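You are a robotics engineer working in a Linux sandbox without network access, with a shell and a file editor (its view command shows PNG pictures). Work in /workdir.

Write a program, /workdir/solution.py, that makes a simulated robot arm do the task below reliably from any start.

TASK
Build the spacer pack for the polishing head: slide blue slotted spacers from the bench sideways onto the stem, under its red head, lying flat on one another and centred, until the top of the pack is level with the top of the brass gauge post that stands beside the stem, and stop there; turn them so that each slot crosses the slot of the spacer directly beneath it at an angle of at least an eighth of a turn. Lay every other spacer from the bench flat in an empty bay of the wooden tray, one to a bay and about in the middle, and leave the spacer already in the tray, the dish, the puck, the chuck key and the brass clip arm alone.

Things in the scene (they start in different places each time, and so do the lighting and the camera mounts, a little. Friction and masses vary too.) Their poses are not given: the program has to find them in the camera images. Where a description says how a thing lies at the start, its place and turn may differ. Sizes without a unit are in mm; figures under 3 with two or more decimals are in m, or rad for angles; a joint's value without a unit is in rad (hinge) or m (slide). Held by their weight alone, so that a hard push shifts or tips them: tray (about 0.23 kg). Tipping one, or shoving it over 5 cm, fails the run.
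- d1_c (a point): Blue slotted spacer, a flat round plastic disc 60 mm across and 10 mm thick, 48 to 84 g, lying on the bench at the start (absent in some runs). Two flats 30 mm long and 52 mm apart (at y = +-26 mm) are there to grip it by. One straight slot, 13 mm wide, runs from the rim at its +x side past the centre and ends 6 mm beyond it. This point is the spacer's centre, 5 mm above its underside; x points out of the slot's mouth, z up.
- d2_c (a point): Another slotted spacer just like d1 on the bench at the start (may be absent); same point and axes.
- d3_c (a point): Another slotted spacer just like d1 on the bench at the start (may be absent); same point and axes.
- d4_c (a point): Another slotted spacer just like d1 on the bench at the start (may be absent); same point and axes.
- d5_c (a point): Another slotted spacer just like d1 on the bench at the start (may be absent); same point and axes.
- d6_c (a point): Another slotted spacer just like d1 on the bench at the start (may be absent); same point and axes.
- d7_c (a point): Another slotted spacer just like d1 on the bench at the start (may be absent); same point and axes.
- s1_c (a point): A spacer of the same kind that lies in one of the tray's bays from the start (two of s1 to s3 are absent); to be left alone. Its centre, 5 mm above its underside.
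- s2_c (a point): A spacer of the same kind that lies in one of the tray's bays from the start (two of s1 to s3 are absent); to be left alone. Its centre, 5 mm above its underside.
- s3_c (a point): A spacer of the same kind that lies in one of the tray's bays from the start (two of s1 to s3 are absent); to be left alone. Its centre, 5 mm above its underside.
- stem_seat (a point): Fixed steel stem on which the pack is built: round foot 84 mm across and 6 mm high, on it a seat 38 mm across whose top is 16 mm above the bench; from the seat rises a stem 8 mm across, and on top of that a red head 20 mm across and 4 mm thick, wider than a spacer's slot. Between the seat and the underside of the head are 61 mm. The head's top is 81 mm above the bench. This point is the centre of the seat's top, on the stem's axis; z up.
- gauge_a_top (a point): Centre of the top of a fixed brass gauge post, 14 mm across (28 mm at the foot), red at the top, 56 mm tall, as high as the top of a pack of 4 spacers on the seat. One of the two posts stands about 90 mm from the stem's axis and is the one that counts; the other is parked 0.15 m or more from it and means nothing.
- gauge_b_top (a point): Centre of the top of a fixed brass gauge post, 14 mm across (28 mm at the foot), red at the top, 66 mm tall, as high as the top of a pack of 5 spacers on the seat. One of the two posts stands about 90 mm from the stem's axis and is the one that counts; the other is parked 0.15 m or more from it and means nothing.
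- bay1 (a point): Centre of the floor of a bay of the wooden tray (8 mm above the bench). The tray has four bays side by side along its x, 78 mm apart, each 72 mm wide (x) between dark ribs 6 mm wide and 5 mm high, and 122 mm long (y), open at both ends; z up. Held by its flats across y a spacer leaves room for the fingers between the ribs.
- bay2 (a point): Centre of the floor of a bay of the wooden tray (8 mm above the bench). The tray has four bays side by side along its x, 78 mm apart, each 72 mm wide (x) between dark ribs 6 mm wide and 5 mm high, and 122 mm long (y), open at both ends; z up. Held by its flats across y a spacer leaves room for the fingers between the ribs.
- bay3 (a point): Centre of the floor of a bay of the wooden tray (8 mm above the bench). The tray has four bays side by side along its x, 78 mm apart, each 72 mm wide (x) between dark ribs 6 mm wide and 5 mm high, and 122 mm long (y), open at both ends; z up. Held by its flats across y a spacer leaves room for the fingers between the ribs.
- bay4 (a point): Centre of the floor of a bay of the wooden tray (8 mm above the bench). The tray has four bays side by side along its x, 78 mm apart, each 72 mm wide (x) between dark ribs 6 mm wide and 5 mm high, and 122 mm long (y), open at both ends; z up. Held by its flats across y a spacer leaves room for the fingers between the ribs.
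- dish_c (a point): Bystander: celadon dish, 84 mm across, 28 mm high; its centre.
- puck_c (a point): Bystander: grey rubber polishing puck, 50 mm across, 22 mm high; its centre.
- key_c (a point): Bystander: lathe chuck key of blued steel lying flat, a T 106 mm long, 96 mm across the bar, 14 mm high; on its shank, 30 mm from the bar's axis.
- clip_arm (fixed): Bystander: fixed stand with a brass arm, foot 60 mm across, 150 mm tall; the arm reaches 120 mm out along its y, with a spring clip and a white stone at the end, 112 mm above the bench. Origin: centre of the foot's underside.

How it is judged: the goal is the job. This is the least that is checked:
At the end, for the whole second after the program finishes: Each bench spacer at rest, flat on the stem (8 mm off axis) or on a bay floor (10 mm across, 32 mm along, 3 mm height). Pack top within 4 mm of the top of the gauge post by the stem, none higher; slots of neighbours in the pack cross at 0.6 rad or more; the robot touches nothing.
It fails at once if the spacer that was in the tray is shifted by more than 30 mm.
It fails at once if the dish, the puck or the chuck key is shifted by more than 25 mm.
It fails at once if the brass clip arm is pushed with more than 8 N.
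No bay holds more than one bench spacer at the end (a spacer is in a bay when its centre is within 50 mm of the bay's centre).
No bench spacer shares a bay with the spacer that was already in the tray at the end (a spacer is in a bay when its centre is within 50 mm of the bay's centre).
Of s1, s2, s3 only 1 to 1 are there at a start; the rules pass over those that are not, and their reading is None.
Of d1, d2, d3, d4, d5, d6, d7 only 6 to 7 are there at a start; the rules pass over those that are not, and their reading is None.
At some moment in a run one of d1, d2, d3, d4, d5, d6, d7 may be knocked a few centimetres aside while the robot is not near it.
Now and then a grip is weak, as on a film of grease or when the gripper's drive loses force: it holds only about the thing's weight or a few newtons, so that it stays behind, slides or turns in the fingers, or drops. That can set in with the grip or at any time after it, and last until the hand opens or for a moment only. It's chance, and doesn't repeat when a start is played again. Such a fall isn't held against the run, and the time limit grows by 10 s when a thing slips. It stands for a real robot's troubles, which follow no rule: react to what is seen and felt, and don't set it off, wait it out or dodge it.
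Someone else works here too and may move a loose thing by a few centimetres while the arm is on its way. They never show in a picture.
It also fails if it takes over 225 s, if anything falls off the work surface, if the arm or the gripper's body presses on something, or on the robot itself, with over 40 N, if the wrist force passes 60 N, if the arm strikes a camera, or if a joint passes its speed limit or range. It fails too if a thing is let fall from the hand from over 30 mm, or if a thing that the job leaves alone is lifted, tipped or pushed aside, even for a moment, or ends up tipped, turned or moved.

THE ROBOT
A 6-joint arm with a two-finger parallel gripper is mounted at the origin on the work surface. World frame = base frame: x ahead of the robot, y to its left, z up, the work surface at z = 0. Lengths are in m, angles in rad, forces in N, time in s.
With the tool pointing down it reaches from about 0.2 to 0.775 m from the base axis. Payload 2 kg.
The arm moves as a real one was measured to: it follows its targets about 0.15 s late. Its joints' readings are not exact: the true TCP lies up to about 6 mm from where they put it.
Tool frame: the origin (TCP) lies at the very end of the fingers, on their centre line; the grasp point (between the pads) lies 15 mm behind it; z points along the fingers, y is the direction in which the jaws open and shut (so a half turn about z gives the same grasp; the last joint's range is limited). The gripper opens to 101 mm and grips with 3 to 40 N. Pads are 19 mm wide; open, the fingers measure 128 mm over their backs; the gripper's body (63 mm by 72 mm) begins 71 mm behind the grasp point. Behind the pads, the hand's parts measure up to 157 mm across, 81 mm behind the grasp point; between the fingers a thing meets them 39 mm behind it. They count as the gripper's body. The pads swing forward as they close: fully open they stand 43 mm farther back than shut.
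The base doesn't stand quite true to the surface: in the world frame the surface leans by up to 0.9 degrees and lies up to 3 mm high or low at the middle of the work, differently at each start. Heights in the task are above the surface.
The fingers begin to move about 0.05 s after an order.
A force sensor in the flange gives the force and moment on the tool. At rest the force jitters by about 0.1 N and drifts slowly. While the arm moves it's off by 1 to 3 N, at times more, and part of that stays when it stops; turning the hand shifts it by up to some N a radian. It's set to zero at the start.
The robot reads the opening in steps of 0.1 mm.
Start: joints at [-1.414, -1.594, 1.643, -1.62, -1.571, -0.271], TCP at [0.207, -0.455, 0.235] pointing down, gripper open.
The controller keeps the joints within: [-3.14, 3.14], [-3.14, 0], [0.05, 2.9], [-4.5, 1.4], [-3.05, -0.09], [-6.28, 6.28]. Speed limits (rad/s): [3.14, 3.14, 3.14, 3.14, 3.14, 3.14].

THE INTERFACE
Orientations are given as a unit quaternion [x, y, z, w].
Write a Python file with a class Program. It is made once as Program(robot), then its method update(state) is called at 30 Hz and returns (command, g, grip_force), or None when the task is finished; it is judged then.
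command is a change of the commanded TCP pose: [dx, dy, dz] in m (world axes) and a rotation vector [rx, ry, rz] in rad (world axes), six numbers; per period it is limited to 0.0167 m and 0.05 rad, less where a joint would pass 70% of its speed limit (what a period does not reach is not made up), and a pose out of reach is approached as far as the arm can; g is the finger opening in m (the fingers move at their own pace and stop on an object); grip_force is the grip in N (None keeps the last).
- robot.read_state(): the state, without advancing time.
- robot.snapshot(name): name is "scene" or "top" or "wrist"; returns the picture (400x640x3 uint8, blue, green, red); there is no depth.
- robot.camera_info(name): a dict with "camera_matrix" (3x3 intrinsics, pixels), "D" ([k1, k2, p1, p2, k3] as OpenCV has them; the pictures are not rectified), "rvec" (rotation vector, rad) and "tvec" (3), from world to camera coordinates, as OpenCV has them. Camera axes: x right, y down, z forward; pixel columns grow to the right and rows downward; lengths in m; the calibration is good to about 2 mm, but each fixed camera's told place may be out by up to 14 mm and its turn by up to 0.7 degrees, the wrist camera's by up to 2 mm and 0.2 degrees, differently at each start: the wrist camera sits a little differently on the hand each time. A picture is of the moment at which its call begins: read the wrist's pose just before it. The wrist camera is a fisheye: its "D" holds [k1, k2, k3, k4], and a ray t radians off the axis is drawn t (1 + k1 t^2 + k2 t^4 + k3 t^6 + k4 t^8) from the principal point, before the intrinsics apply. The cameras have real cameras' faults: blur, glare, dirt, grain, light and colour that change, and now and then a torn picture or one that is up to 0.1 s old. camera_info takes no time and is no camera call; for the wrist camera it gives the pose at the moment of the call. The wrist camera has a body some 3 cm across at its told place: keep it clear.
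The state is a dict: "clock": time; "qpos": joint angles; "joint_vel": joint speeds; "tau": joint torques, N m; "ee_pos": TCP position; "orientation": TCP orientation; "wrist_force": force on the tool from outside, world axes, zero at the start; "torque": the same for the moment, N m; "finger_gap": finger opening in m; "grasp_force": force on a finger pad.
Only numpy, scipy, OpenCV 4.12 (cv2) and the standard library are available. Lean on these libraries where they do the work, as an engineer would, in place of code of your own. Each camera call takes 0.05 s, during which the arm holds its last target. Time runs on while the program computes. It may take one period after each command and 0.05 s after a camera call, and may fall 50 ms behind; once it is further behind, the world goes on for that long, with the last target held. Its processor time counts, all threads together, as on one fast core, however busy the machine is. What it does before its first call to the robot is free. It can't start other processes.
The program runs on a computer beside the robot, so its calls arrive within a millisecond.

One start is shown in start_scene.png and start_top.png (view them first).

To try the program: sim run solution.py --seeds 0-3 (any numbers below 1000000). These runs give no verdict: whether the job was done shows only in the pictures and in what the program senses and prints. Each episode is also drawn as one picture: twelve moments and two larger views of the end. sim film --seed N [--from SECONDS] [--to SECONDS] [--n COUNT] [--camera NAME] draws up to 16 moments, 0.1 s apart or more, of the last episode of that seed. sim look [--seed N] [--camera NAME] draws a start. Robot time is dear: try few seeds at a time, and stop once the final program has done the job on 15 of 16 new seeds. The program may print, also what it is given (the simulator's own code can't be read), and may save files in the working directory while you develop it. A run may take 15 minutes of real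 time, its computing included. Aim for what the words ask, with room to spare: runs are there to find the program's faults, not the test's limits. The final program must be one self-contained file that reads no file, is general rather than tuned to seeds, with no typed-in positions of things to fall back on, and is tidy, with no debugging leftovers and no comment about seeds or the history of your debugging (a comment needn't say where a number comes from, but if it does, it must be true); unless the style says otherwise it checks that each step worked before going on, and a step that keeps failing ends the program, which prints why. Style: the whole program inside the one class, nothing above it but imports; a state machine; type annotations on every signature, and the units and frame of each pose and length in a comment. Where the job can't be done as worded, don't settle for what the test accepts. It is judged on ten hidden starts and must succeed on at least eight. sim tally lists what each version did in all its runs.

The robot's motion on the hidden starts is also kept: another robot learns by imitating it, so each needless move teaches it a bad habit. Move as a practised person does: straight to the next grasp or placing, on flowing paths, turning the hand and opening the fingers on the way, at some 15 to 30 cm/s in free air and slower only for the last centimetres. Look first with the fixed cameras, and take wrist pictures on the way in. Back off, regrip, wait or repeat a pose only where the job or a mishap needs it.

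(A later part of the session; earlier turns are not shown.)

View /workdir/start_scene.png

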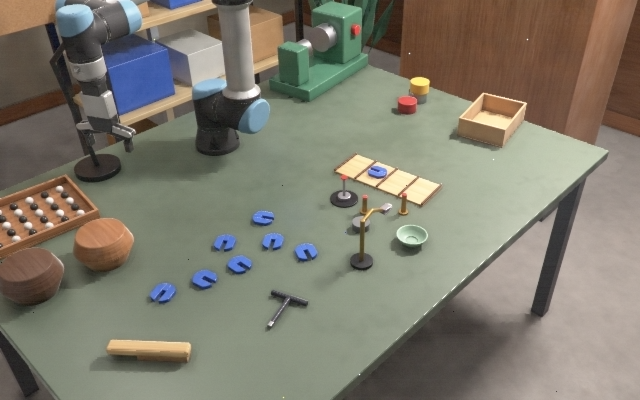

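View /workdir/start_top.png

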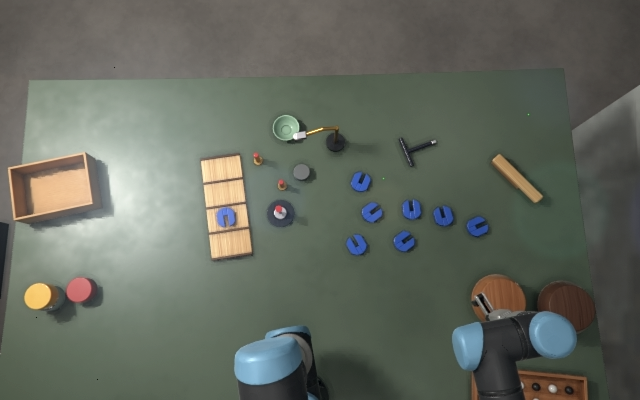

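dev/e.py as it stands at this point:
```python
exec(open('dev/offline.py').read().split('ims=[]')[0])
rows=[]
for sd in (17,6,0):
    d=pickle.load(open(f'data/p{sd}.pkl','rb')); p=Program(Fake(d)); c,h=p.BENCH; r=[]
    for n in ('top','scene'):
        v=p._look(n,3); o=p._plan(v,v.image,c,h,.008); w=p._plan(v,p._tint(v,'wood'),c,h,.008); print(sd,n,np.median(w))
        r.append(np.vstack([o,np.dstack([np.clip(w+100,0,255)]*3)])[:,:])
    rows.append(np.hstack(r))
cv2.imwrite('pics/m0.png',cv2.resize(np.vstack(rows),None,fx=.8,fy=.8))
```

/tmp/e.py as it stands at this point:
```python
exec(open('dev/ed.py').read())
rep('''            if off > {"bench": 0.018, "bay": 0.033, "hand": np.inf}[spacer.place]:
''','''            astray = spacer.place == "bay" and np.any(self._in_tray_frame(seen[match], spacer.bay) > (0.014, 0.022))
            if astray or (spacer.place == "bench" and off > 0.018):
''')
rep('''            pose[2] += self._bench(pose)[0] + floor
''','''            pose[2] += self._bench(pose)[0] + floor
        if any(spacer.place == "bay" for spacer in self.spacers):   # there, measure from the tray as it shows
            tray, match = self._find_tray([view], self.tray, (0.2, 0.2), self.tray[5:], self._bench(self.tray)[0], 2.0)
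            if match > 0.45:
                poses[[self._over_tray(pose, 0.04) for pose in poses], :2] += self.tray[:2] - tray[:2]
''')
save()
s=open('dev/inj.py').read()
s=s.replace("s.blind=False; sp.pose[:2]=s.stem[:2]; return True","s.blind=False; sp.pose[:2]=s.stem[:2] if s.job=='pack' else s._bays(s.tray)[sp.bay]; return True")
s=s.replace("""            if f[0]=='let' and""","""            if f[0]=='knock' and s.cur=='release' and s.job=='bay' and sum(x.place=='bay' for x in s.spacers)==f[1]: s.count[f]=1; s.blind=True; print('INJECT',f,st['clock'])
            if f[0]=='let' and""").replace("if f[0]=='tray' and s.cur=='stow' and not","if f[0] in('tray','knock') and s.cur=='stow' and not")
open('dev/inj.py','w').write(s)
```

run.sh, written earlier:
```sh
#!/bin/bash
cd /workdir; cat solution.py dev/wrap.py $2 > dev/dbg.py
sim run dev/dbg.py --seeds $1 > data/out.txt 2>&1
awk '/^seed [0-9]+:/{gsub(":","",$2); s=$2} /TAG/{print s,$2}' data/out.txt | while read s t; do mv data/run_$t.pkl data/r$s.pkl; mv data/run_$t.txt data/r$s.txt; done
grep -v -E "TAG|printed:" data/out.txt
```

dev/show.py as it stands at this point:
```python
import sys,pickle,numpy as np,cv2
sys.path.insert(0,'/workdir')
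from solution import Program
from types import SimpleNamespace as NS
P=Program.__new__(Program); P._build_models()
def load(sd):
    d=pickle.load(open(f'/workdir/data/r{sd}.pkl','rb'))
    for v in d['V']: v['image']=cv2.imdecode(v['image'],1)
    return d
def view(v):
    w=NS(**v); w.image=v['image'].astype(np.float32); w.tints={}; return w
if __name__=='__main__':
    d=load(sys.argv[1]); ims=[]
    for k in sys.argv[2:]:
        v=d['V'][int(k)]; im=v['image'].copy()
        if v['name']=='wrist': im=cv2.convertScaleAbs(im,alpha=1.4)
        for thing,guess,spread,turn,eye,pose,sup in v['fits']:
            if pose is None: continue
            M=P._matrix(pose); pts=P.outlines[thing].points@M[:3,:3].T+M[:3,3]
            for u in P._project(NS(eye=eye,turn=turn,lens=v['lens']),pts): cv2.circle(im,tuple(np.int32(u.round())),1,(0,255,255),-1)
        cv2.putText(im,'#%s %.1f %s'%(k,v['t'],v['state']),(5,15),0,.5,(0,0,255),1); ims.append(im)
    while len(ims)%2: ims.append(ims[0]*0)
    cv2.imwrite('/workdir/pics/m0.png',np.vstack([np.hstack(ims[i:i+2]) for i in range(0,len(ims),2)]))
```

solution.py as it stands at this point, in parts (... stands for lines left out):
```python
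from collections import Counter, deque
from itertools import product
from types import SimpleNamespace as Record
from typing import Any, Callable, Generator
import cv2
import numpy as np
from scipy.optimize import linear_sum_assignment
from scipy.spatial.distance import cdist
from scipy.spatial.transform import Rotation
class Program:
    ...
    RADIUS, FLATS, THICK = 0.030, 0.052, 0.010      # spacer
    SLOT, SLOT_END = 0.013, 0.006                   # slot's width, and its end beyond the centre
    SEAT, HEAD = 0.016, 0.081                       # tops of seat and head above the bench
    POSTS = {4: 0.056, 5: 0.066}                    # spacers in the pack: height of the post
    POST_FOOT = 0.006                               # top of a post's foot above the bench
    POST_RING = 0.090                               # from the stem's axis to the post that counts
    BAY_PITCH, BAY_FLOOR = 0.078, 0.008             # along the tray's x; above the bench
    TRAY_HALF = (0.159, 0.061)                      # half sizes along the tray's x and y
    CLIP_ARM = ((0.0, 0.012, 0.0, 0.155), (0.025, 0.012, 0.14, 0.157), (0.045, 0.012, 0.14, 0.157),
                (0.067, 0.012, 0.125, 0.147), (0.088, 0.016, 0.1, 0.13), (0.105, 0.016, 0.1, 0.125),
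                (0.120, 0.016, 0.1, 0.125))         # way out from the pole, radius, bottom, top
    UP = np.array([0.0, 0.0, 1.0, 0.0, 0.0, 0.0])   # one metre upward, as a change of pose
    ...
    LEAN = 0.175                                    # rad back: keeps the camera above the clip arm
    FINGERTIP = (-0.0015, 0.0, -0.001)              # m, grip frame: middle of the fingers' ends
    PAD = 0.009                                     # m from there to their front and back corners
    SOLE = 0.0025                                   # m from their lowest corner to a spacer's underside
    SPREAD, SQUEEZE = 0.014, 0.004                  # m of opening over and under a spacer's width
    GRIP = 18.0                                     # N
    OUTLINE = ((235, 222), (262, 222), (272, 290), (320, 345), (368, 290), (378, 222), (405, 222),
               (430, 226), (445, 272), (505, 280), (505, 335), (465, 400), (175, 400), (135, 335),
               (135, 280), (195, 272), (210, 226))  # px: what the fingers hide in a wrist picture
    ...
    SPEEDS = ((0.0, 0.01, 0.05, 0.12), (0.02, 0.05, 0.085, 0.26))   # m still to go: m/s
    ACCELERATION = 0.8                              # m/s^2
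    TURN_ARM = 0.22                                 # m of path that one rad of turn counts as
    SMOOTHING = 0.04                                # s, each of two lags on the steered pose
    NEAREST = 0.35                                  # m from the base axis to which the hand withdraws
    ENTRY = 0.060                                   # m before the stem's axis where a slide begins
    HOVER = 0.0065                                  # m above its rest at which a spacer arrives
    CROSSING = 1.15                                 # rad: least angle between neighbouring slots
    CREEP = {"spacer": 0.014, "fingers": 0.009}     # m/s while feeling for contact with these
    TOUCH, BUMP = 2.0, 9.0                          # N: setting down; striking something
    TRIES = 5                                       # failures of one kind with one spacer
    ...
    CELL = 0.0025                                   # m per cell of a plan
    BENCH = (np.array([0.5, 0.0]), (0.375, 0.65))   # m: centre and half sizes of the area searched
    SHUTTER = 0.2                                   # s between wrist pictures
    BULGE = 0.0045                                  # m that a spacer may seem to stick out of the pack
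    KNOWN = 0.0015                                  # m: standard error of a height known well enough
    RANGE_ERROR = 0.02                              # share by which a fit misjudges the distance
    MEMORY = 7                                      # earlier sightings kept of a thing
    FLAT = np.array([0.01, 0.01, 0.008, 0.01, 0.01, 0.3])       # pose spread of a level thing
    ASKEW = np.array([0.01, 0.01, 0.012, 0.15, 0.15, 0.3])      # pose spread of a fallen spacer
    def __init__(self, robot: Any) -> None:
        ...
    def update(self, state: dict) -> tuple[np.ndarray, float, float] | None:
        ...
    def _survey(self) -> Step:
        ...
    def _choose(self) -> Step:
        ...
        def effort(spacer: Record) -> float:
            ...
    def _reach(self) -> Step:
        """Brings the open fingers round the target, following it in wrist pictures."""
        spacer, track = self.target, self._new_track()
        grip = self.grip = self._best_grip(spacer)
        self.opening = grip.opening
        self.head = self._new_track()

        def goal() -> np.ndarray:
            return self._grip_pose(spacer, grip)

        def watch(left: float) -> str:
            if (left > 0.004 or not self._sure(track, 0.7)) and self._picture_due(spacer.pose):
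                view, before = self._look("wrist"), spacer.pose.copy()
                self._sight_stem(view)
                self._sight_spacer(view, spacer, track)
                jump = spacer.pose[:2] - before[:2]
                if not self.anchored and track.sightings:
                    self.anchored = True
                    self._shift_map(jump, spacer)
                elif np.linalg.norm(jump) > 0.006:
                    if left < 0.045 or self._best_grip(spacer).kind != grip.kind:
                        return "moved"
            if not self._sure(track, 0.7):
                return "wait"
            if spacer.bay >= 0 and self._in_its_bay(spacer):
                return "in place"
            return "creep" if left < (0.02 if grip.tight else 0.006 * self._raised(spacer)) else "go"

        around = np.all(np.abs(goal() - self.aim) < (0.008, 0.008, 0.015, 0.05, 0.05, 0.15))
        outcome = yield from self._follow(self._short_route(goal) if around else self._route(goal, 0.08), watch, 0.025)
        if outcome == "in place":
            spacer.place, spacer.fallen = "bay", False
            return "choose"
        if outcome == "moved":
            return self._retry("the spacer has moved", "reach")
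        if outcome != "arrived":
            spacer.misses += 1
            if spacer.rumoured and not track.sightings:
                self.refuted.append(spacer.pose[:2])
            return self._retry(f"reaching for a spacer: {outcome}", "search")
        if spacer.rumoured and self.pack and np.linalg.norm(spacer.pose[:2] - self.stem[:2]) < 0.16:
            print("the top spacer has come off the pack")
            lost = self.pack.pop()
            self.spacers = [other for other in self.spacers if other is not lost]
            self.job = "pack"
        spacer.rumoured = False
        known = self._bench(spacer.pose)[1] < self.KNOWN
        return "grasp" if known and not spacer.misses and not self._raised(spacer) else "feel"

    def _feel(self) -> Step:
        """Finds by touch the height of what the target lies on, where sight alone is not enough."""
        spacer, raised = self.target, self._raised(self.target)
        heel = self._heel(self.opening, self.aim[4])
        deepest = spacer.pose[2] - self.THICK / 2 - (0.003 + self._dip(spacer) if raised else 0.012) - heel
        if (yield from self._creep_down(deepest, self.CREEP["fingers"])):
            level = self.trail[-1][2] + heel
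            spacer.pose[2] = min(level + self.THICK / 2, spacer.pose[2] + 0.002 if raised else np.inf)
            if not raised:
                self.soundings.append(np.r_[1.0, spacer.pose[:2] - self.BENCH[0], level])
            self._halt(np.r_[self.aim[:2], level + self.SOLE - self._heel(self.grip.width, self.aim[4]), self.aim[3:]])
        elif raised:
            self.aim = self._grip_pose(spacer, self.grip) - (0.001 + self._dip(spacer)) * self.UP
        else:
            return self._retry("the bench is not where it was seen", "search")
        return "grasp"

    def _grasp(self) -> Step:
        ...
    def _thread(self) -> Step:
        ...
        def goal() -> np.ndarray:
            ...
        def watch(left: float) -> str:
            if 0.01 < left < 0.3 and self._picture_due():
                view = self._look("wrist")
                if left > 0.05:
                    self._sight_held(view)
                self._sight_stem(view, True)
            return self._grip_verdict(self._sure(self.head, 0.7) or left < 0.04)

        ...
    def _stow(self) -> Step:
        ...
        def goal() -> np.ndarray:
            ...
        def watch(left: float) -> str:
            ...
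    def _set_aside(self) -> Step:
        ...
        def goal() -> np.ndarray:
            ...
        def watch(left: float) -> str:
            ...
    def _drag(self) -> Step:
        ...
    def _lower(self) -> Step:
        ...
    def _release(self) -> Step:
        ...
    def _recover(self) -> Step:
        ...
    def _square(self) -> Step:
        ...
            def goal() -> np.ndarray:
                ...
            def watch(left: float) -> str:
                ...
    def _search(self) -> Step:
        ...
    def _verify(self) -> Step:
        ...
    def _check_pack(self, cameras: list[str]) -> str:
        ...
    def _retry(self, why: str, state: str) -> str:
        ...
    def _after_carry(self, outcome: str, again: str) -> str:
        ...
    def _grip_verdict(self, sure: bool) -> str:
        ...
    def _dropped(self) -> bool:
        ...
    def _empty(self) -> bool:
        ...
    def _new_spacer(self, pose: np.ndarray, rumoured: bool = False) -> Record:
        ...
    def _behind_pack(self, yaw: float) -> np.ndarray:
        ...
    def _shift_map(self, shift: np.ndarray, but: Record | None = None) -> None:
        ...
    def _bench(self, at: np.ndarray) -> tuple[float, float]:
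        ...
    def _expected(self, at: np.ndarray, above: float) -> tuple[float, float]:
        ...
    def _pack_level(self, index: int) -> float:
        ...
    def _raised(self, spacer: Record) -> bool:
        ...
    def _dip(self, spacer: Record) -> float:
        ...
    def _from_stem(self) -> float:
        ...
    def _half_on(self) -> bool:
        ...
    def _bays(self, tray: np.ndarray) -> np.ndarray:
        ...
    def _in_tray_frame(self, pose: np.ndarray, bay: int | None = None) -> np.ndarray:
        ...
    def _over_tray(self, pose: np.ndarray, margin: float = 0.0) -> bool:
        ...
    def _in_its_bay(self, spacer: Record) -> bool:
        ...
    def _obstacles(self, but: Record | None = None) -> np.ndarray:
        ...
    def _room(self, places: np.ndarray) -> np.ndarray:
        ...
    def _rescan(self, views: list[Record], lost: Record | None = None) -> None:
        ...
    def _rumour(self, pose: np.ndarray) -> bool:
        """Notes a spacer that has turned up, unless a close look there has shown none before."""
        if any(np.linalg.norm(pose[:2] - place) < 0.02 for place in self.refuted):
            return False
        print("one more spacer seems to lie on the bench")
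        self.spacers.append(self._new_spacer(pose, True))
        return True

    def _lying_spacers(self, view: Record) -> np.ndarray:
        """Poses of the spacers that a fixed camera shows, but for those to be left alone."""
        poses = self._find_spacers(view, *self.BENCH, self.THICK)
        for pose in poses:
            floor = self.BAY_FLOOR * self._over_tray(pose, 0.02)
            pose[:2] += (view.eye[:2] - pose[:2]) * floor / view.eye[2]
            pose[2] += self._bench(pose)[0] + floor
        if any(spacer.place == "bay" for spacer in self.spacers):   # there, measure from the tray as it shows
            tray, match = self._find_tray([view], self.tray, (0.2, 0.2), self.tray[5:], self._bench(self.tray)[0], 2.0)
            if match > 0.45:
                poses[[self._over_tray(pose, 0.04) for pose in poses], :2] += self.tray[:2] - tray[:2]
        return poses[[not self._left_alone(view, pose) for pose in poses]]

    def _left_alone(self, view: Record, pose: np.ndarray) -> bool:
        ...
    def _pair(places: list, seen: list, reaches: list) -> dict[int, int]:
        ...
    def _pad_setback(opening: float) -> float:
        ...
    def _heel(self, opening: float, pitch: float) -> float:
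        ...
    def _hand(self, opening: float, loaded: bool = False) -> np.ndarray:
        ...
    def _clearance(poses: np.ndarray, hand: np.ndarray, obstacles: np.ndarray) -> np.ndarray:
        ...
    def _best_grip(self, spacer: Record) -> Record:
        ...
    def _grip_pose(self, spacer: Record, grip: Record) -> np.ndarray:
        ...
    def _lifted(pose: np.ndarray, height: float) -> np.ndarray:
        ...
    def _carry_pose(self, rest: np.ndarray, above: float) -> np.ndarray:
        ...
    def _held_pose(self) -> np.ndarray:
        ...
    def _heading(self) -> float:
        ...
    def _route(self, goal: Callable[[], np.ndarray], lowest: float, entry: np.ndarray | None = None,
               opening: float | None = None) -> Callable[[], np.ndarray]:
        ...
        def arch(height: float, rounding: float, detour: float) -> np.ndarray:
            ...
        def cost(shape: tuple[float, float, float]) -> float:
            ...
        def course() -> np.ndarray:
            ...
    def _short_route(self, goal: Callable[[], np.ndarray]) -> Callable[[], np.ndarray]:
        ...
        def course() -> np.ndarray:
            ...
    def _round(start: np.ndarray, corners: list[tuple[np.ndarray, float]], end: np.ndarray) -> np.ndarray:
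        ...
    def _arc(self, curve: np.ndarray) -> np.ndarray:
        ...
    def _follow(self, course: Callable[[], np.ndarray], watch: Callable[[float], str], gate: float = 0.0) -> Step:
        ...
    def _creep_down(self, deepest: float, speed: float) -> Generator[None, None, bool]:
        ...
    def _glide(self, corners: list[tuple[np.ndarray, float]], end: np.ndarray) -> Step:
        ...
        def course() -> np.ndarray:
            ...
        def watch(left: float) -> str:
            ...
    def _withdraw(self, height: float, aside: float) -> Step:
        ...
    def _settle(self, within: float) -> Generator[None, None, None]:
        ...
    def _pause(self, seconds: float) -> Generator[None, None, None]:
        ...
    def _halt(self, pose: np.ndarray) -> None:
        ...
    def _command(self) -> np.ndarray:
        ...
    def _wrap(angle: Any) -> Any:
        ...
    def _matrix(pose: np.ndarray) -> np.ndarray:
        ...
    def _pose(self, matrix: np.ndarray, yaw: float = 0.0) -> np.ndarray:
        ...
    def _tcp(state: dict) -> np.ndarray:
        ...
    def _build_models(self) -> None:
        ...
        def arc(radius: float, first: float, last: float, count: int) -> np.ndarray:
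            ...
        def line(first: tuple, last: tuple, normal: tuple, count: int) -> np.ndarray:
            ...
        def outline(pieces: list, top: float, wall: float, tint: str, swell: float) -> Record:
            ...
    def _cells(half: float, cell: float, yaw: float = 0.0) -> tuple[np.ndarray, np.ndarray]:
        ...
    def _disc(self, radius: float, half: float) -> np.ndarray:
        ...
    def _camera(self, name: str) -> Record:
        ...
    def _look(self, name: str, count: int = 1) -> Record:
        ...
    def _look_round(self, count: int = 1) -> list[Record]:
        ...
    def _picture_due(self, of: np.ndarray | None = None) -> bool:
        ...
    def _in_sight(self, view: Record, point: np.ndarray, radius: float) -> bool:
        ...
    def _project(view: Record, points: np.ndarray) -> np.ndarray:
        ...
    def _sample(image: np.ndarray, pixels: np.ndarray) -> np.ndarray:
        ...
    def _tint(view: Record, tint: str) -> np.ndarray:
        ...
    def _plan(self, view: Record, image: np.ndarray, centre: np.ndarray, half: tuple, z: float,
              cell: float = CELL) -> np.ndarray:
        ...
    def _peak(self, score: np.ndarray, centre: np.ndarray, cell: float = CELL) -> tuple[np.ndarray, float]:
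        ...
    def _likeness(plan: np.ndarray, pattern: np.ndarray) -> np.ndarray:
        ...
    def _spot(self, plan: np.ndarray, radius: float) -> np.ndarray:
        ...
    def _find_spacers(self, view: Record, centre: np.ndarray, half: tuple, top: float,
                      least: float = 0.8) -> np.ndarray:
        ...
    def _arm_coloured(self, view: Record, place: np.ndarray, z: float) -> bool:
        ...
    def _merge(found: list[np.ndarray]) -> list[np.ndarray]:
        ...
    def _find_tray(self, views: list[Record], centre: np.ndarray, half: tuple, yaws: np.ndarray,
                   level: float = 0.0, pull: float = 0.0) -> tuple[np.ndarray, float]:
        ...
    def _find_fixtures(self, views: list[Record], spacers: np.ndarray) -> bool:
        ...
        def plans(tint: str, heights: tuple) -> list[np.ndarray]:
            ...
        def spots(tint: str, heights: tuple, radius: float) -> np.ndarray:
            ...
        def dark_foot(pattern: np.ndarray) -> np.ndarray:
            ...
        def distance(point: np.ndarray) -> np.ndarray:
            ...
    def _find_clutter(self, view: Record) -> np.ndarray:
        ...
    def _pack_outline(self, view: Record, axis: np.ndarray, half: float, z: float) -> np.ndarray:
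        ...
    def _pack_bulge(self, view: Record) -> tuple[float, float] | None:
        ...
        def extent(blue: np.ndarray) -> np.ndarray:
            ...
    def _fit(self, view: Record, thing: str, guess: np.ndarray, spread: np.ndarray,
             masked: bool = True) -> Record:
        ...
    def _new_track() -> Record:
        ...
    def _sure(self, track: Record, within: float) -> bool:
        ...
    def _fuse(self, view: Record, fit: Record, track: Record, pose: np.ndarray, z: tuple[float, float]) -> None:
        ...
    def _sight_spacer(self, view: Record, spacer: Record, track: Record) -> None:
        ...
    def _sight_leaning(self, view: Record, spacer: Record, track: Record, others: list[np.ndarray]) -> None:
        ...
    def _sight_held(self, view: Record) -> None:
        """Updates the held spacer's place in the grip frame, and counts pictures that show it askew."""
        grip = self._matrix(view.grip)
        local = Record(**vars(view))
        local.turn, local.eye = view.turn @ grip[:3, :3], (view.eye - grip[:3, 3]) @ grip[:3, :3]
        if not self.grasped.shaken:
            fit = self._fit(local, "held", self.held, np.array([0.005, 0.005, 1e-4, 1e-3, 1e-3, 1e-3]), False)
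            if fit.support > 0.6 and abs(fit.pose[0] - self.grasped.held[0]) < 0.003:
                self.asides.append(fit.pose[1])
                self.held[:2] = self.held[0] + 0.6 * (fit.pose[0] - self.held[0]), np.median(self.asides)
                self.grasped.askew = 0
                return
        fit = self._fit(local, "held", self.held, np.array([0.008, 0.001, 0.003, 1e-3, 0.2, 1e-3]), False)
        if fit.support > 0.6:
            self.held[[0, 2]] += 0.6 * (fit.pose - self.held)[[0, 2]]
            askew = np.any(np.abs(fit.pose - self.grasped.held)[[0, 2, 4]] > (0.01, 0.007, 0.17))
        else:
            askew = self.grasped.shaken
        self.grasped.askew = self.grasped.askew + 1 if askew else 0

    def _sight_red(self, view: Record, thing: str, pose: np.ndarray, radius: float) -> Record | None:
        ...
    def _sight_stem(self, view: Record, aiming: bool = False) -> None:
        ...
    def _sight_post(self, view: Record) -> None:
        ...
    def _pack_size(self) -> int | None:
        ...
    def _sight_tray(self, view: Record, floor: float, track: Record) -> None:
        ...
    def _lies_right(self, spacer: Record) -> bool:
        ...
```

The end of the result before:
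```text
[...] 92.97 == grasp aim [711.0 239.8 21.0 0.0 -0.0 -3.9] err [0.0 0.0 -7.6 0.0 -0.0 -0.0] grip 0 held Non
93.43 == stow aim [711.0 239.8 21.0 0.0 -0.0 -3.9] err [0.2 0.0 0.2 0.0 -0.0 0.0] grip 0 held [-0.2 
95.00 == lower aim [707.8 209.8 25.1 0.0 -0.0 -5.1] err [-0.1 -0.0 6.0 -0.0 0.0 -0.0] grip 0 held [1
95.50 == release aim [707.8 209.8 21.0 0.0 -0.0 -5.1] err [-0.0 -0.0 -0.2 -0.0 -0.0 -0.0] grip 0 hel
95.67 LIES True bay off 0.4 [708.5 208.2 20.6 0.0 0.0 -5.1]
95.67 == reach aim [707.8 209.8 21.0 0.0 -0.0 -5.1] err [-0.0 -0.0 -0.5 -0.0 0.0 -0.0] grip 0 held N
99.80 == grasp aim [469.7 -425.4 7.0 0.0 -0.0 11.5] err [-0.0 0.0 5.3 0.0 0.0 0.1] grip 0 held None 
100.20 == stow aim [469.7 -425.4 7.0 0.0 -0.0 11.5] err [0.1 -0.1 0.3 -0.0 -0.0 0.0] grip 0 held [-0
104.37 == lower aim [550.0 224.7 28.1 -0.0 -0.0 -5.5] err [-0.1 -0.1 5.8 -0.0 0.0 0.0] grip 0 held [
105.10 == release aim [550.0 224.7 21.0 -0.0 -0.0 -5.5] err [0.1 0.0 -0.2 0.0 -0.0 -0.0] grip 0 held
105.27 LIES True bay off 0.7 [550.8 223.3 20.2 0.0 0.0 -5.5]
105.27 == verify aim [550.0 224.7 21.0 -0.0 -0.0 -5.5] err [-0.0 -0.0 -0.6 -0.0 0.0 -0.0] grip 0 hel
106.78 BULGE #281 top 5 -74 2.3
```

```bash
cd /workdir && awk '($1>20.3 && $1<23.7)||($1>75 && $1<87.8)' data/r0.txt | grep -vE "post|foot" | cut -c1-130 | awk '$1>75 || !/head|8[0-9]\.[0-9] -?0\.0/' 
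```

```text
20.48    fit #59 spacer [431.4 15.3 7.2 -6.9 -4.0 -75.9] sup 0.58 shown 0.62
20.70    fit #60 spacer [434.2 19.0 21.4 9.4 -0.8 -75.9] sup 0.38 shown 0.72
20.92    fit #61 spacer [435.6 10.1 14.8 -3.2 -4.6 -74.2] sup 0.87 shown 0.65
20.92       fused [435.6 10.2 14.7 -3.2 -4.7 -74.2] False zprior 9.9 20.0
20.92 RETRY the spacer has moved reach
20.92 == reach aim [432.2 17.9 50.2 0.0 0.0 -74.3] err [1.5 -2.5 16.7 0.0 -0.0 0.7] grip 0 held None gap 66.0 gf 0.0 grasped {'sha
21.13    fit #62 spacer [435.6 10.3 16.0 -2.7 -4.5 -74.5] sup 0.73 shown 0.66
21.13       fused [435.6 10.4 15.8 -2.7 -4.6 -74.5] False zprior 9.9 20.0
21.35    fit #63 spacer [435.7 10.3 15.3 -2.0 -4.6 -74.6] sup 0.68 shown 0.62
21.35       fused [435.7 10.4 15.5 -2.3 -4.5 -74.5] True zprior 9.9 20.0
21.57    fit #64 spacer [435.5 9.3 16.3 -7.0 -5.2 -73.3] sup 0.65 shown 0.60
21.78    fit #65 spacer [435.8 11.6 18.6 -11.9 1.2 -77.7] sup 0.62 shown 0.46
22.07    fit #66 spacer [436.3 9.9 16.5 -0.4 -4.4 -75.5] sup 0.62 shown 0.47
22.28    fit #67 spacer [436.3 10.3 16.1 -2.0 -3.1 -75.6] sup 0.69 shown 0.41
22.50    fit #68 spacer [435.7 9.1 22.3 -7.9 -0.6 -72.3] sup 0.69 shown 0.41
22.72    fit #69 spacer [435.8 8.5 22.9 -7.4 -1.5 -70.8] sup 0.58 shown 0.42
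22.93    fit #70 spacer [436.2 10.0 19.9 -4.6 2.8 -73.6] sup 0.62 shown 0.40
23.15    fit #71 spacer [435.7 7.6 24.1 -8.0 -2.6 -69.7] sup 0.57 shown 0.41
23.37    fit #72 spacer [435.5 7.4 24.1 -10.1 -3.9 -69.3] sup 0.72 shown 0.38
23.58    fit #73 spacer [435.7 7.5 23.2 -7.5 -3.7 -70.0] sup 0.59 shown 0.40
23.67 RETRY reaching for a spacer: not seen clearly search
23.67 ->  search
23.67 == search aim [435.7 10.4 18.6 0.0 0.0 -74.5] err [-0.0 -0.0 -0.0 -0.0 -0.0 -0.0] grip 0 held None gap 66.0 gf 0.0 grasped {
75.15    fit #207 spacer [358.7 -26.0 15.8 -1.7 0.5 175.6] sup 0.73 shown 0.99
75.15       fused [358.9 -26.0 15.2 -2.0 2.8 -184.0] True zprior 9.7 20.0
75.37    fit #208 spacer [357.5 -26.0 17.5 -4.1 -0.2 175.0] sup 0.72 shown 1.00
75.37       fused [358.3 -26.3 14.4 -2.3 2.2 -184.3] True zprior 9.7 20.0
75.58    fit #209 spacer [356.8 -26.2 15.7 -1.1 -2.1 175.3] sup 0.90 shown 0.99
75.58       fused [357.4 -26.3 13.9 -2.1 1.5 -184.4] True zprior 9.7 20.0
75.80    fit #210 spacer [356.0 -26.2 16.8 0.3 -4.2 175.7] sup 0.95 shown 0.93
75.80       fused [357.0 -26.4 13.9 -1.7 0.7 -184.4] True zprior 9.7 20.0
76.45 == feel aim [357.0 -26.4 14.0 0.0 -0.0 175.6] err [0.0 0.0 1.7 -0.0 -0.0 -0.0] grip 0 held None gap 66.0 gf 0.0 grasped {'sh
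77.92 == grasp aim [357.0 -26.4 12.0 0.0 -0.0 175.6] err [-0.0 0.0 -9.2 -0.0 -0.0 -0.0] grip 0 held None gap 66.0 gf 0.0 grasped {
78.48 == thread aim [357.0 -26.4 12.0 0.0 -0.0 175.6] err [0.2 -0.1 0.1 0.0 0.0 0.0] grip 0 held [0.2 -1.4 1.8 -0.0 -0.0 0.0] gap 
80.65    fit #211 held [-0.9 -1.6 -2.0 -0.0 1.8 0.0] sup 0.95 shown 1.00
80.65    fit #211 head [450.2 -46.1 86.6 -0.0 0.0 -0.0] sup 0.89 shown 1.00
80.65       fused [450.4 -46.4 85.8 -0.0 0.0 0.0] False zprior 85.8 0.2
80.87    fit #212 held [-1.1 -1.7 -2.6 -0.0 1.2 0.0] sup 0.94 shown 1.00
80.87    fit #212 head [450.4 -43.5 86.6 -0.0 0.0 -0.0] sup 0.97 shown 1.00
80.87       fused [450.5 -44.7 85.8 -0.0 0.0 0.1] True zprior 85.8 0.2
81.08    fit #213 held [-0.8 -1.7 -1.9 -0.0 -0.4 -0.0] sup 0.91 shown 1.00
81.08    fit #213 head [450.4 -43.8 86.8 -0.0 0.0 -0.0] sup 1.00 shown 1.00
81.08       fused [450.5 -44.3 85.8 -0.0 0.0 0.1] True zprior 85.8 0.2
81.30    fit #214 held [-0.7 -1.7 -3.2 -0.0 5.3 -0.0] sup 0.88 shown 1.00
81.30    fit #214 head [450.4 -44.2 86.6 -0.0 0.0 -0.0] sup 1.00 shown 1.00
81.30       fused [450.5 -44.3 85.8 -0.0 0.0 0.0] True zprior 85.8 0.2
81.52    fit #215 held [-0.7 -1.5 -3.8 -0.0 9.2 -0.0] sup 0.82 shown 1.00
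81.52    fit #215 head [450.4 -44.4 86.5 -0.0 0.0 0.0] sup 1.00 shown 1.00
81.52       fused [450.4 -44.5 85.8 -0.0 0.0 0.0] True zprior 85.8 0.2
81.73    fit #216 held [-0.9 -1.5 -4.4 -0.0 11.5 -0.0] sup 0.80 shown 1.00
81.73    fit #216 head [450.3 -44.5 86.2 -0.0 -0.0 0.0] sup 1.00 shown 1.00
81.73       fused [450.3 -44.5 85.8 -0.0 0.0 0.0] True zprior 85.8 0.2
81.95    fit #217 head [450.5 -44.5 86.4 -0.0 -0.0 -0.0] sup 1.00 shown 1.00
81.95       fused [450.4 -44.5 85.8 -0.0 0.0 0.0] True zprior 85.8 0.2
82.17    fit #218 head [450.4 -44.5 86.3 -0.0 -0.0 -0.0] sup 1.00 shown 1.00
82.17       fused [450.4 -44.5 85.8 -0.0 0.0 0.0] True zprior 85.8 0.2
82.38    fit #219 head [450.3 -44.5 86.2 -0.0 0.0 -0.0] sup 1.00 shown 1.00
82.38       fused [450.3 -44.5 85.8 -0.0 0.0 -0.0] True zprior 85.8 0.2
82.60    fit #220 head [450.3 -44.5 86.2 -0.0 0.0 -0.0] sup 1.00 shown 1.00
82.60       fused [450.3 -44.5 85.8 -0.0 0.0 0.0] True zprior 85.8 0.2
82.82    fit #221 head [450.3 -44.5 86.2 -0.0 0.0 -0.0] sup 1.00 shown 1.00
82.82       fused [450.3 -44.5 85.8 -0.0 0.0 0.0] True zprior 85.8 0.2
83.03    fit #222 head [450.4 -44.5 86.1 -0.0 -0.0 0.0] sup 0.97 shown 1.00
83.03       fused [450.3 -44.5 85.8 -0.0 0.0 0.0] True zprior 85.8 0.2
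83.25    fit #223 head [450.4 -44.5 86.2 -0.0 -0.0 0.0] sup 1.00 shown 1.00
83.25       fused [450.3 -44.5 85.8 -0.0 -0.0 0.0] True zprior 85.8 0.2
83.47    fit #224 head [450.3 -44.5 86.2 -0.0 0.0 -0.0] sup 1.00 shown 1.00
83.47       fused [450.3 -44.5 85.8 -0.0 -0.0 0.0] True zprior 85.8 0.2
83.47 RETRY carrying a spacer: not seen clearly thread
83.47 == thread aim [403.9 -36.2 76.3 0.0 0.0 -8.5] err [-0.1 0.0 -0.1 0.0 0.0 -0.0] grip 0 held [-0.8 -1.4 -4.0 -0.0 -0.0 0.0] ga
83.68    fit #225 held [-0.6 -1.4 -3.6 -0.0 11.5 -0.0] sup 0.70 shown 0.98
83.68    fit #225 head [450.2 -44.5 86.2 -0.0 -0.0 -0.0] sup 1.00 shown 1.00
83.68       fused [450.2 -44.5 85.8 -0.0 -0.0 -0.0] False zprior 85.8 0.2
83.90    fit #226 held [-0.6 -1.4 -3.5 -0.0 8.9 -0.0] sup 0.85 shown 1.00
83.90    fit #226 head [449.9 -44.5 86.3 -0.0 -0.0 0.0] sup 1.00 shown 1.00
83.90       fused [450.1 -44.5 85.8 -0.0 0.0 0.0] True zprior 85.8 0.2
84.12    fit #227 held [-0.7 -1.5 -3.2 -0.0 7.8 -0.0] sup 0.88 shown 1.00
84.12    fit #227 head [450.1 -44.4 86.2 0.0 0.0 0.0] sup 1.00 shown 1.00
84.12       fused [450.1 -44.4 85.8 0.0 0.0 0.0] True zprior 85.8 0.2
84.33    fit #228 held [-0.7 -1.5 -3.6 -0.0 10.1 -0.0] sup 0.85 shown 1.00
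84.33    fit #228 head [450.3 -44.5 86.2 -0.0 -0.0 0.0] sup 1.00 shown 1.00
84.33       fused [450.1 -44.5 85.8 -0.0 0.0 0.0] True zprior 85.8 0.2
84.55    fit #229 head [450.5 -44.5 86.3 -0.0 0.0 -0.0] sup 1.00 shown 1.00
84.55       fused [450.2 -44.5 85.8 -0.0 0.0 0.0] True zprior 85.8 0.2
84.77    fit #230 head [450.4 -44.5 86.2 -0.0 -0.0 0.0] sup 1.00 shown 1.00
84.77       fused [450.2 -44.5 85.8 -0.0 0.0 0.0] True zprior 85.8 0.2
84.98    fit #231 head [450.4 -44.5 86.2 -0.0 -0.0 -0.0] sup 0.97 shown 1.00
84.98       fused [450.3 -44.5 85.8 -0.0 0.0 0.0] True zprior 85.8 0.2
85.20    fit #232 head [450.4 -44.5 86.1 -0.0 -0.0 0.0] sup 1.00 shown 1.00
85.20       fused [450.3 -44.5 85.8 -0.0 0.0 0.0] True zprior 85.8 0.2
85.42    fit #233 head [450.4 -44.5 86.2 -0.0 0.0 0.0] sup 1.00 shown 1.00
85.42       fused [450.3 -44.5 85.8 -0.0 0.0 0.0] True zprior 85.8 0.2
85.63    fit #234 head [450.4 -44.5 86.1 -0.0 -0.0 0.0] sup 1.00 shown 1.00
85.63       fused [450.3 -44.5 85.8 -0.0 0.0 0.0] True zprior 85.8 0.2
85.85    fit #235 head [450.4 -44.5 86.2 -0.0 -0.0 0.0] sup 1.00 shown 1.00
85.85       fused [450.3 -44.5 85.8 -0.0 -0.0 0.0] True zprior 85.8 0.2
86.03 RETRY carrying a spacer: not seen clearly thread
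86.03 == thread aim [403.8 -36.1 75.8 0.0 0.0 -8.5] err [-0.1 0.0 -0.1 0.0 0.0 0.0] grip 0 held [-0.7 -1.4 -3.5 -0.0 -0.0 0.0] gap
86.07    fit #236 held [-0.7 -1.6 -3.3 -0.0 9.6 -0.0] sup 0.72 shown 1.00
86.07    fit #236 head [450.4 -44.5 86.2 -0.0 -0.0 -0.0] sup 0.97 shown 1.00
86.07       fused [450.3 -44.5 85.8 -0.0 -0.0 0.0] False zprior 85.8 0.2
86.28    fit #237 held [-0.5 -1.5 -3.2 -0.0 10.4 -0.0] sup 0.75 shown 1.00
86.28    fit #237 head [450.1 -44.4 86.2 -0.0 -0.0 0.0] sup 1.00 shown 1.00
86.28       fused [450.2 -44.5 85.8 -0.0 -0.0 0.0] True zprior 85.8 0.2
86.50    fit #238 held [-1.0 -1.4 -4.1 -0.0 9.6 -0.0] sup 0.83 shown 1.00
86.50    fit #238 head [449.2 -44.3 86.4 0.0 0.0 -0.0] sup 1.00 shown 1.00
86.50       fused [450.2 -44.4 85.8 -0.0 -0.0 -0.0] True zprior 85.8 0.2
86.72    fit #239 held [-0.7 -1.5 -3.3 -0.0 9.1 -0.0] sup 0.83 shown 1.00
86.72    fit #239 head [450.7 -44.5 86.4 0.0 0.0 0.0] sup 1.00 shown 1.00
86.72       fused [450.2 -44.5 85.8 -0.0 -0.0 -0.0] True zprior 85.8 0.2
86.93    fit #240 head [450.7 -44.5 86.5 -0.0 0.0 -0.0] sup 1.00 shown 1.00
86.93       fused [450.3 -44.5 85.8 -0.0 -0.0 -0.0] True zprior 85.8 0.2
87.15    fit #241 head [450.3 -44.4 86.2 -0.0 0.0 0.0] sup 0.94 shown 1.00
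87.15       fused [450.3 -44.5 85.8 -0.0 -0.0 -0.0] True zprior 85.8 0.2
87.37    fit #242 head [450.0 -44.5 86.0 0.0 0.0 -0.0] sup 0.94 shown 1.00
87.37       fused [450.2 -44.5 85.8 -0.0 0.0 -0.0] True zprior 85.8 0.2
87.72 == lower aim [451.2 -43.2 75.8 0.0 0.0 -8.5] err [-6.2 0.9 -0.0 0.0 0.0 -0.0] grip 0 held [-0.7 -1.4 -3.5 -0.0 -0.0 0.0] gap
```

```bash
cd /workdir && cat > /tmp/e.py <<'EOF'
exec(open('dev/ed.py').read())
rep('''                if left > 0.05:
                    self._sight_held(view)''','''                if left > 0.07 or self.grasped.askew:   # closer in, the pack blurs its outline
                    self._sight_held(view)''')
rep('> (0.01, 0.007, 0.17))','> (0.01, 0.007, 0.2))')
rep('(0.003 + self._dip(spacer) if raised else 0.012)','(0.007 + self._dip(spacer) if raised else 0.012)')
rep('''            if (left > 0.004 or not self._sure(track, 0.7)) and self._picture_due(spacer.pose):''',
'''            stale = 0.7 if left > 0.022 else 4.0    # s; close up the fingers may hide the spacer
            if (left > 0.004 or not self._sure(track, stale)) and self._picture_due(spacer.pose):''')
rep('''            if not self._sure(track, 0.7):
                return "wait"''','''            if not self._sure(track, stale):
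                return "wait"''')
between('''        if outcome == "in place":''','''        known = self._bench(spacer.pose)[1]''','''        if spacer.rumoured:
            self._settle_rumour(spacer, bool(track.sightings))
        if outcome == "in place":
            spacer.place, spacer.fallen = "bay", False
            return "choose"
        if outcome == "moved":
            return self._retry("the spacer has moved", "reach")
        if outcome != "arrived":
            spacer.misses += 1
            return self._retry(f"reaching for a spacer: {outcome}", "search")
''')
rep('''    def _lying_spacers(''','''    def _settle_rumour(self, spacer: Record, seen: bool) -> None:
        """Takes note of whether the wrist camera saw a rumoured spacer; one by the stem is the pack's."""
        spacer.rumoured = not seen
        if not seen:
            self.refuted.append(spacer.pose[:2])
        elif self.pack and np.linalg.norm(spacer.pose[:2] - self.stem[:2]) < 0.16:
            print("the top spacer has come off the pack")
            lost, self.job = self.pack.pop(), "pack"
            self.spacers = [other for other in self.spacers if other is not lost]

    def _lying_spacers(''')
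save()
EOF
python3 /tmp/e.py; dev/run.sh 200-203
```

```text
seed 200: ran (58.27 s, 0.62 s of it while the program computed)
  peaks (forces smoothed over 0.04 s; joint_speed as a share of its limit): {'wrist_N': 12.88, 'joint_speed': 0.35}
    38.4 s: the spacer has moved
    done: 5 on the stem, 2 in the tray
    post [65.9 64.6 64.  67.2 68.4 67.6 67.3 66.4 66.6 65.  65.  64.8 63.9 67.2 67.6] 5
    soundings [1. 0. 0. 0. 0. 0. 0. 0.] res [ 0.  -0.6  0.1  0.  -0.6  0.   0.7 -0.2] pack yaw [ 58. -11.  58. -10.  58.] off [0.1 3.5 1.1 2.5 0.7]
seed 201: ran (57.45 s, 0.62 s of it while the program computed)
  peaks (forces smoothed over 0.04 s; joint_speed as a share of its limit): {'wrist_N': 14.52, 'joint_speed': 0.53}; upsets: ['d4 knocked at 8.6 s']
    a spacer lies 0.043 m from where it was
    36.8 s: a spacer slipped out of the fingers
    done: 4 on the stem, 2 in the tray
    post [57.3 56.6 55.6 55.5 52.9 54.4 54.9 55.2 54.6 55.1 55.8 54.6 55.8 54.9 55.7] 4
    soundings [1. 0. 0. 0. 1. 0. 0. 0.] res [ 0.2 -0.3  0.1 -0.  -0.2 -0.2  0.3 -0. ] pack yaw [-47.  30.  96.  -4.] off [0.5 1.9 3.9 0.7]
seed 202: ran (51.95 s, 0.57 s of it while the program computed)
  peaks (forces smoothed over 0.04 s; joint_speed as a share of its limit): {'wrist_N': 14.64, 'joint_speed': 0.49}; upsets: ['d2 knocked at 27.0 s']
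    done: 5 on the stem, 1 in the tray
    post [66.1 65.9 65.9 66.2 66.6 66.1 66.  64.4 65.2 66.  66.1 66.3 65.7 65.6 65.8] 5
    soundings [1. 0. 0. 0. 0. 0. 0.] res [ 0.  -0.2 -0.1  0.1  0.2 -0.1  0. ] pack yaw [ 34. -54.  11. -57.  11.] off [0.2 0.5 1.  1.3 0.7]
seed 203: ran (58.83 s, 0.56 s of it while the program computed)
  peaks (forces smoothed over 0.04 s; joint_speed as a share of its limit): {'wrist_N': 13.31, 'joint_speed': 0.53}; upsets: ['d1 was moved 23 mm at 2.6 s', 'd7 knocked at 23.1 s']
    a spacer lies 0.023 m from where it was
    done: 5 on the stem, 2 in the tray
    post [68.5 66.9 66.8 67.2 67.3 67.3 62.8 66.4 66.7 65.7 65.  65.  66.  67.2] 5
    soundings [1. 0. 0. 0. 0. 0. 0.] res [ 0.   0.  -0.3 -0.1  0.7 -0.  -0.2] pack yaw [-33.  33. -35.  33. -35.] off [0.3 1.8 0.2 1.7 0.4]
seed 200 drawn, picture: /workdir/pics/film_53_200.png
seed 201 drawn, picture: /workdir/pics/film_53_201.png
seed 202 drawn, picture: /workdir/pics/film_53_202.png
seed 203 drawn, picture: /workdir/pics/film_53_203.png
4 run
```

```bash
cd /workdir && cat > dev/ends.py <<'EOF'
import sys,cv2,numpy as np,glob,re
ims=[]
for sd in sys.argv[1:]:
    f=max(glob.glob(f'/workdir/pics/film_*_{sd}.png'),key=lambda f:int(f.split('_')[-2])); im=cv2.imread(f)
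    top=im[675+60:675+400,600+40:600+540]; sc=cv2.resize(im[450+20:450+190,900+30:900+280],(500,340),interpolation=cv2.INTER_CUBIC)
    t=np.hstack([top,sc]); cv2.putText(t,sd,(5,22),0,.8,(0,0,255),2); ims.append(t)
cv2.imwrite('/workdir/pics/m0.png',np.vstack(ims))
EOF
python3 dev/ends.py 200 201 202 203; awk '$1>35 && $1<41' data/r200.txt | grep -E "==|RETRY|fused" | cut -c1-120
```

View /workdir/pics/m0.png

```text
35.36 == lower aim [497.5 8.4 70.2 -0.0 -0.0 58.0] err [-3.1 -5.0 -0.0 0.0 0.0 0.0] grip 0 held [0.3 -0.0 -0.4 0.0 0.0 0
36.02 == release aim [497.5 8.4 63.8 -0.0 -0.0 58.0] err [-0.0 0.0 -0.2 0.0 -0.0 0.0] grip 0 held [0.3 -0.0 -0.4 0.0 0.0
36.19 == choose aim [497.5 8.4 63.8 -0.0 -0.0 58.0] err [-0.0 0.0 -0.5 0.0 0.0 0.0] grip 0 held None gap 64.7 gf 0.0 gra
36.19 == reach aim [497.5 8.4 63.8 -0.0 -0.0 58.0] err [-0.0 0.0 -0.5 0.0 0.0 0.0] grip 0 held None gap 64.7 gf 0.0 gras
36.98       fused [497.9 6.2 83.2 0.0 -0.0 0.0] False zprior 83.2 0.2
37.19       fused [605.2 -373.1 10.0 0.4 -0.4 56.6] False zprior 10.0 0.2
37.41       fused [606.3 -374.1 10.1 0.3 -0.5 56.1] True zprior 10.1 0.2
38.38       fused [603.7 -366.6 10.0 0.3 -0.3 55.8] True zprior 10.0 0.2
38.38 RETRY the spacer has moved reach
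38.38 == reach aim [606.0 -373.3 41.4 -0.0 -0.0 56.1] err [-2.6 5.4 14.6 -0.0 0.0 0.0] grip 0 held None gap 66.0 gf 0.0 
38.59       fused [603.7 -366.4 10.0 -0.0 0.3 55.6] False zprior 10.0 0.2
38.81       fused [603.8 -366.4 10.0 0.0 0.3 55.7] True zprior 10.0 0.2
39.02       fused [603.9 -366.3 10.0 0.0 0.2 55.7] True zprior 10.0 0.2
39.24       fused [603.9 -366.3 10.0 0.0 0.2 55.7] True zprior 10.0 0.2
39.42 == grasp aim [603.9 -366.3 10.1 0.0 -0.0 55.7] err [0.0 0.0 6.6 -0.0 0.0 0.0] grip 0 held None gap 66.0 gf 0.0 gra
39.83 == stow aim [603.9 -366.3 10.1 0.0 -0.0 55.7] err [0.1 -0.1 0.4 -0.0 0.0 -0.0] grip 0 held [0.0 -0.0 -0.4 0.0 -0.0
```

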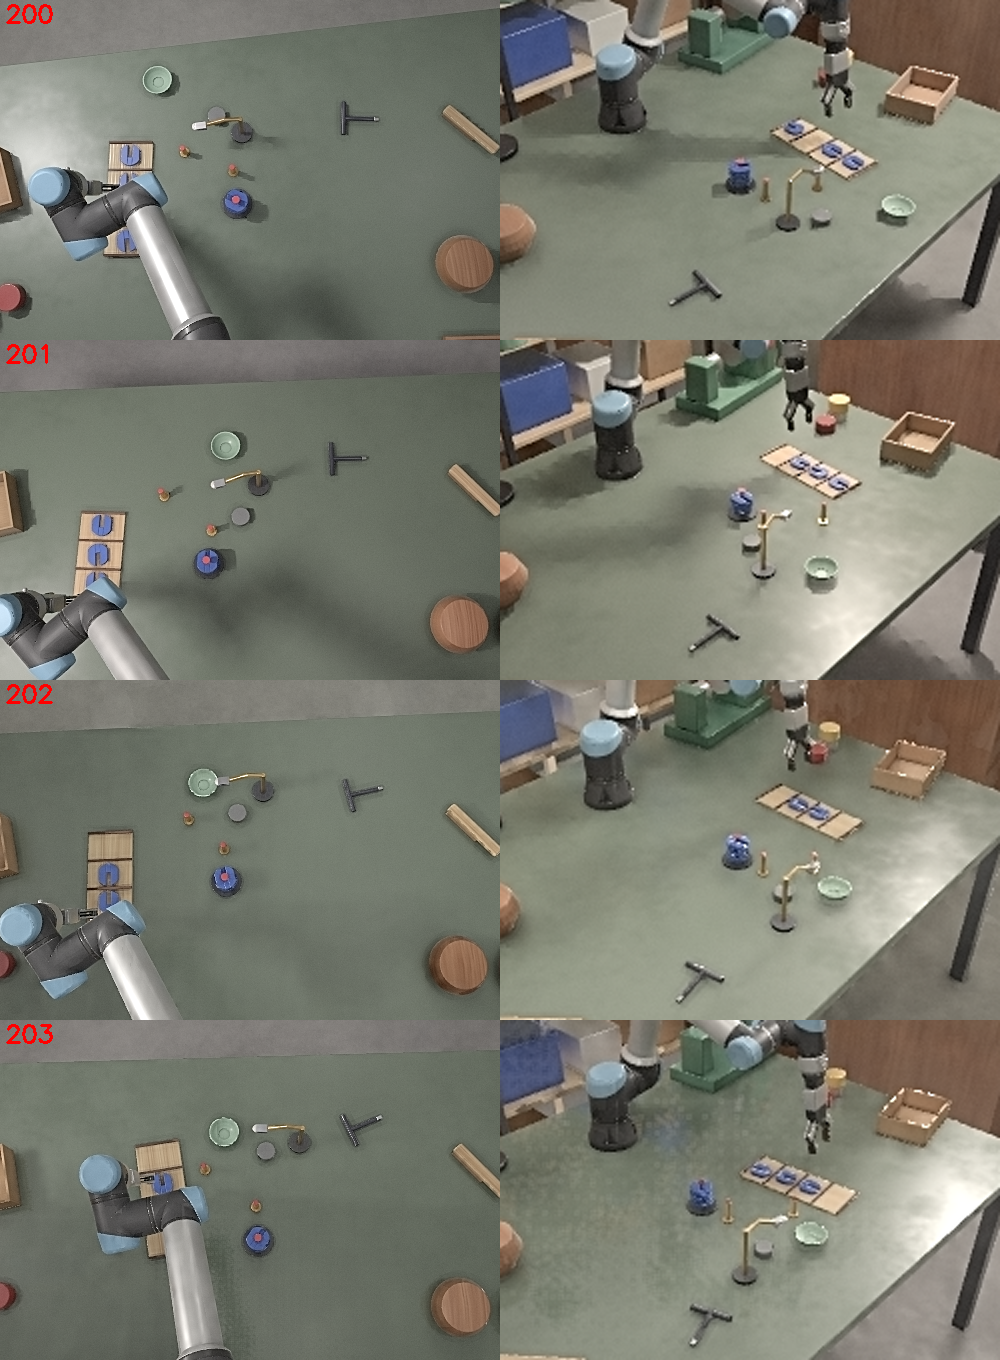

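```bash
cd /workdir && cat > dev/prof.py <<'EOF'
import sys,pickle,numpy as np,cv2
d=pickle.load(open(f'/workdir/data/r{sys.argv[1]}.pkl','rb')); L=d['L']
t=np.array([l['st']['clock'] for l in L]); g=np.array([l['grip'] for l in L]); gap=np.array([l['st']['finger_gap'] for l in L])
v=np.r_[0,np.linalg.norm(np.diff(g[:,:3],axis=0),axis=1)/np.diff(t)]
im=np.full((1100,1500,3),255,np.uint8)
def pl(x,y,c): cv2.polylines(im,[np.int32(np.c_[x,y])],False,c,1,cv2.LINE_AA)
X=t/t[-1]*1480+10
pl(X,300-v*900,(0,0,255)); pl(X,300-g[:,2]*900,(255,0,0)); pl(X,400-gap*900,(0,120,0)); pl(X,420-np.degrees(g[:,5])*.6,(150,0,150))
for s in (0,.15,.3): cv2.line(im,(0,int(300-s*900)),(1500,int(300-s*900)),(200,200,200))
pl(750-g[:,1]*1200,1080-(g[:,0]-.2)*1200,(0,0,0))
cv2.imwrite('/workdir/pics/m0.png',im)
EOF
python3 dev/prof.py 202
```

View /workdir/pics/m0.png

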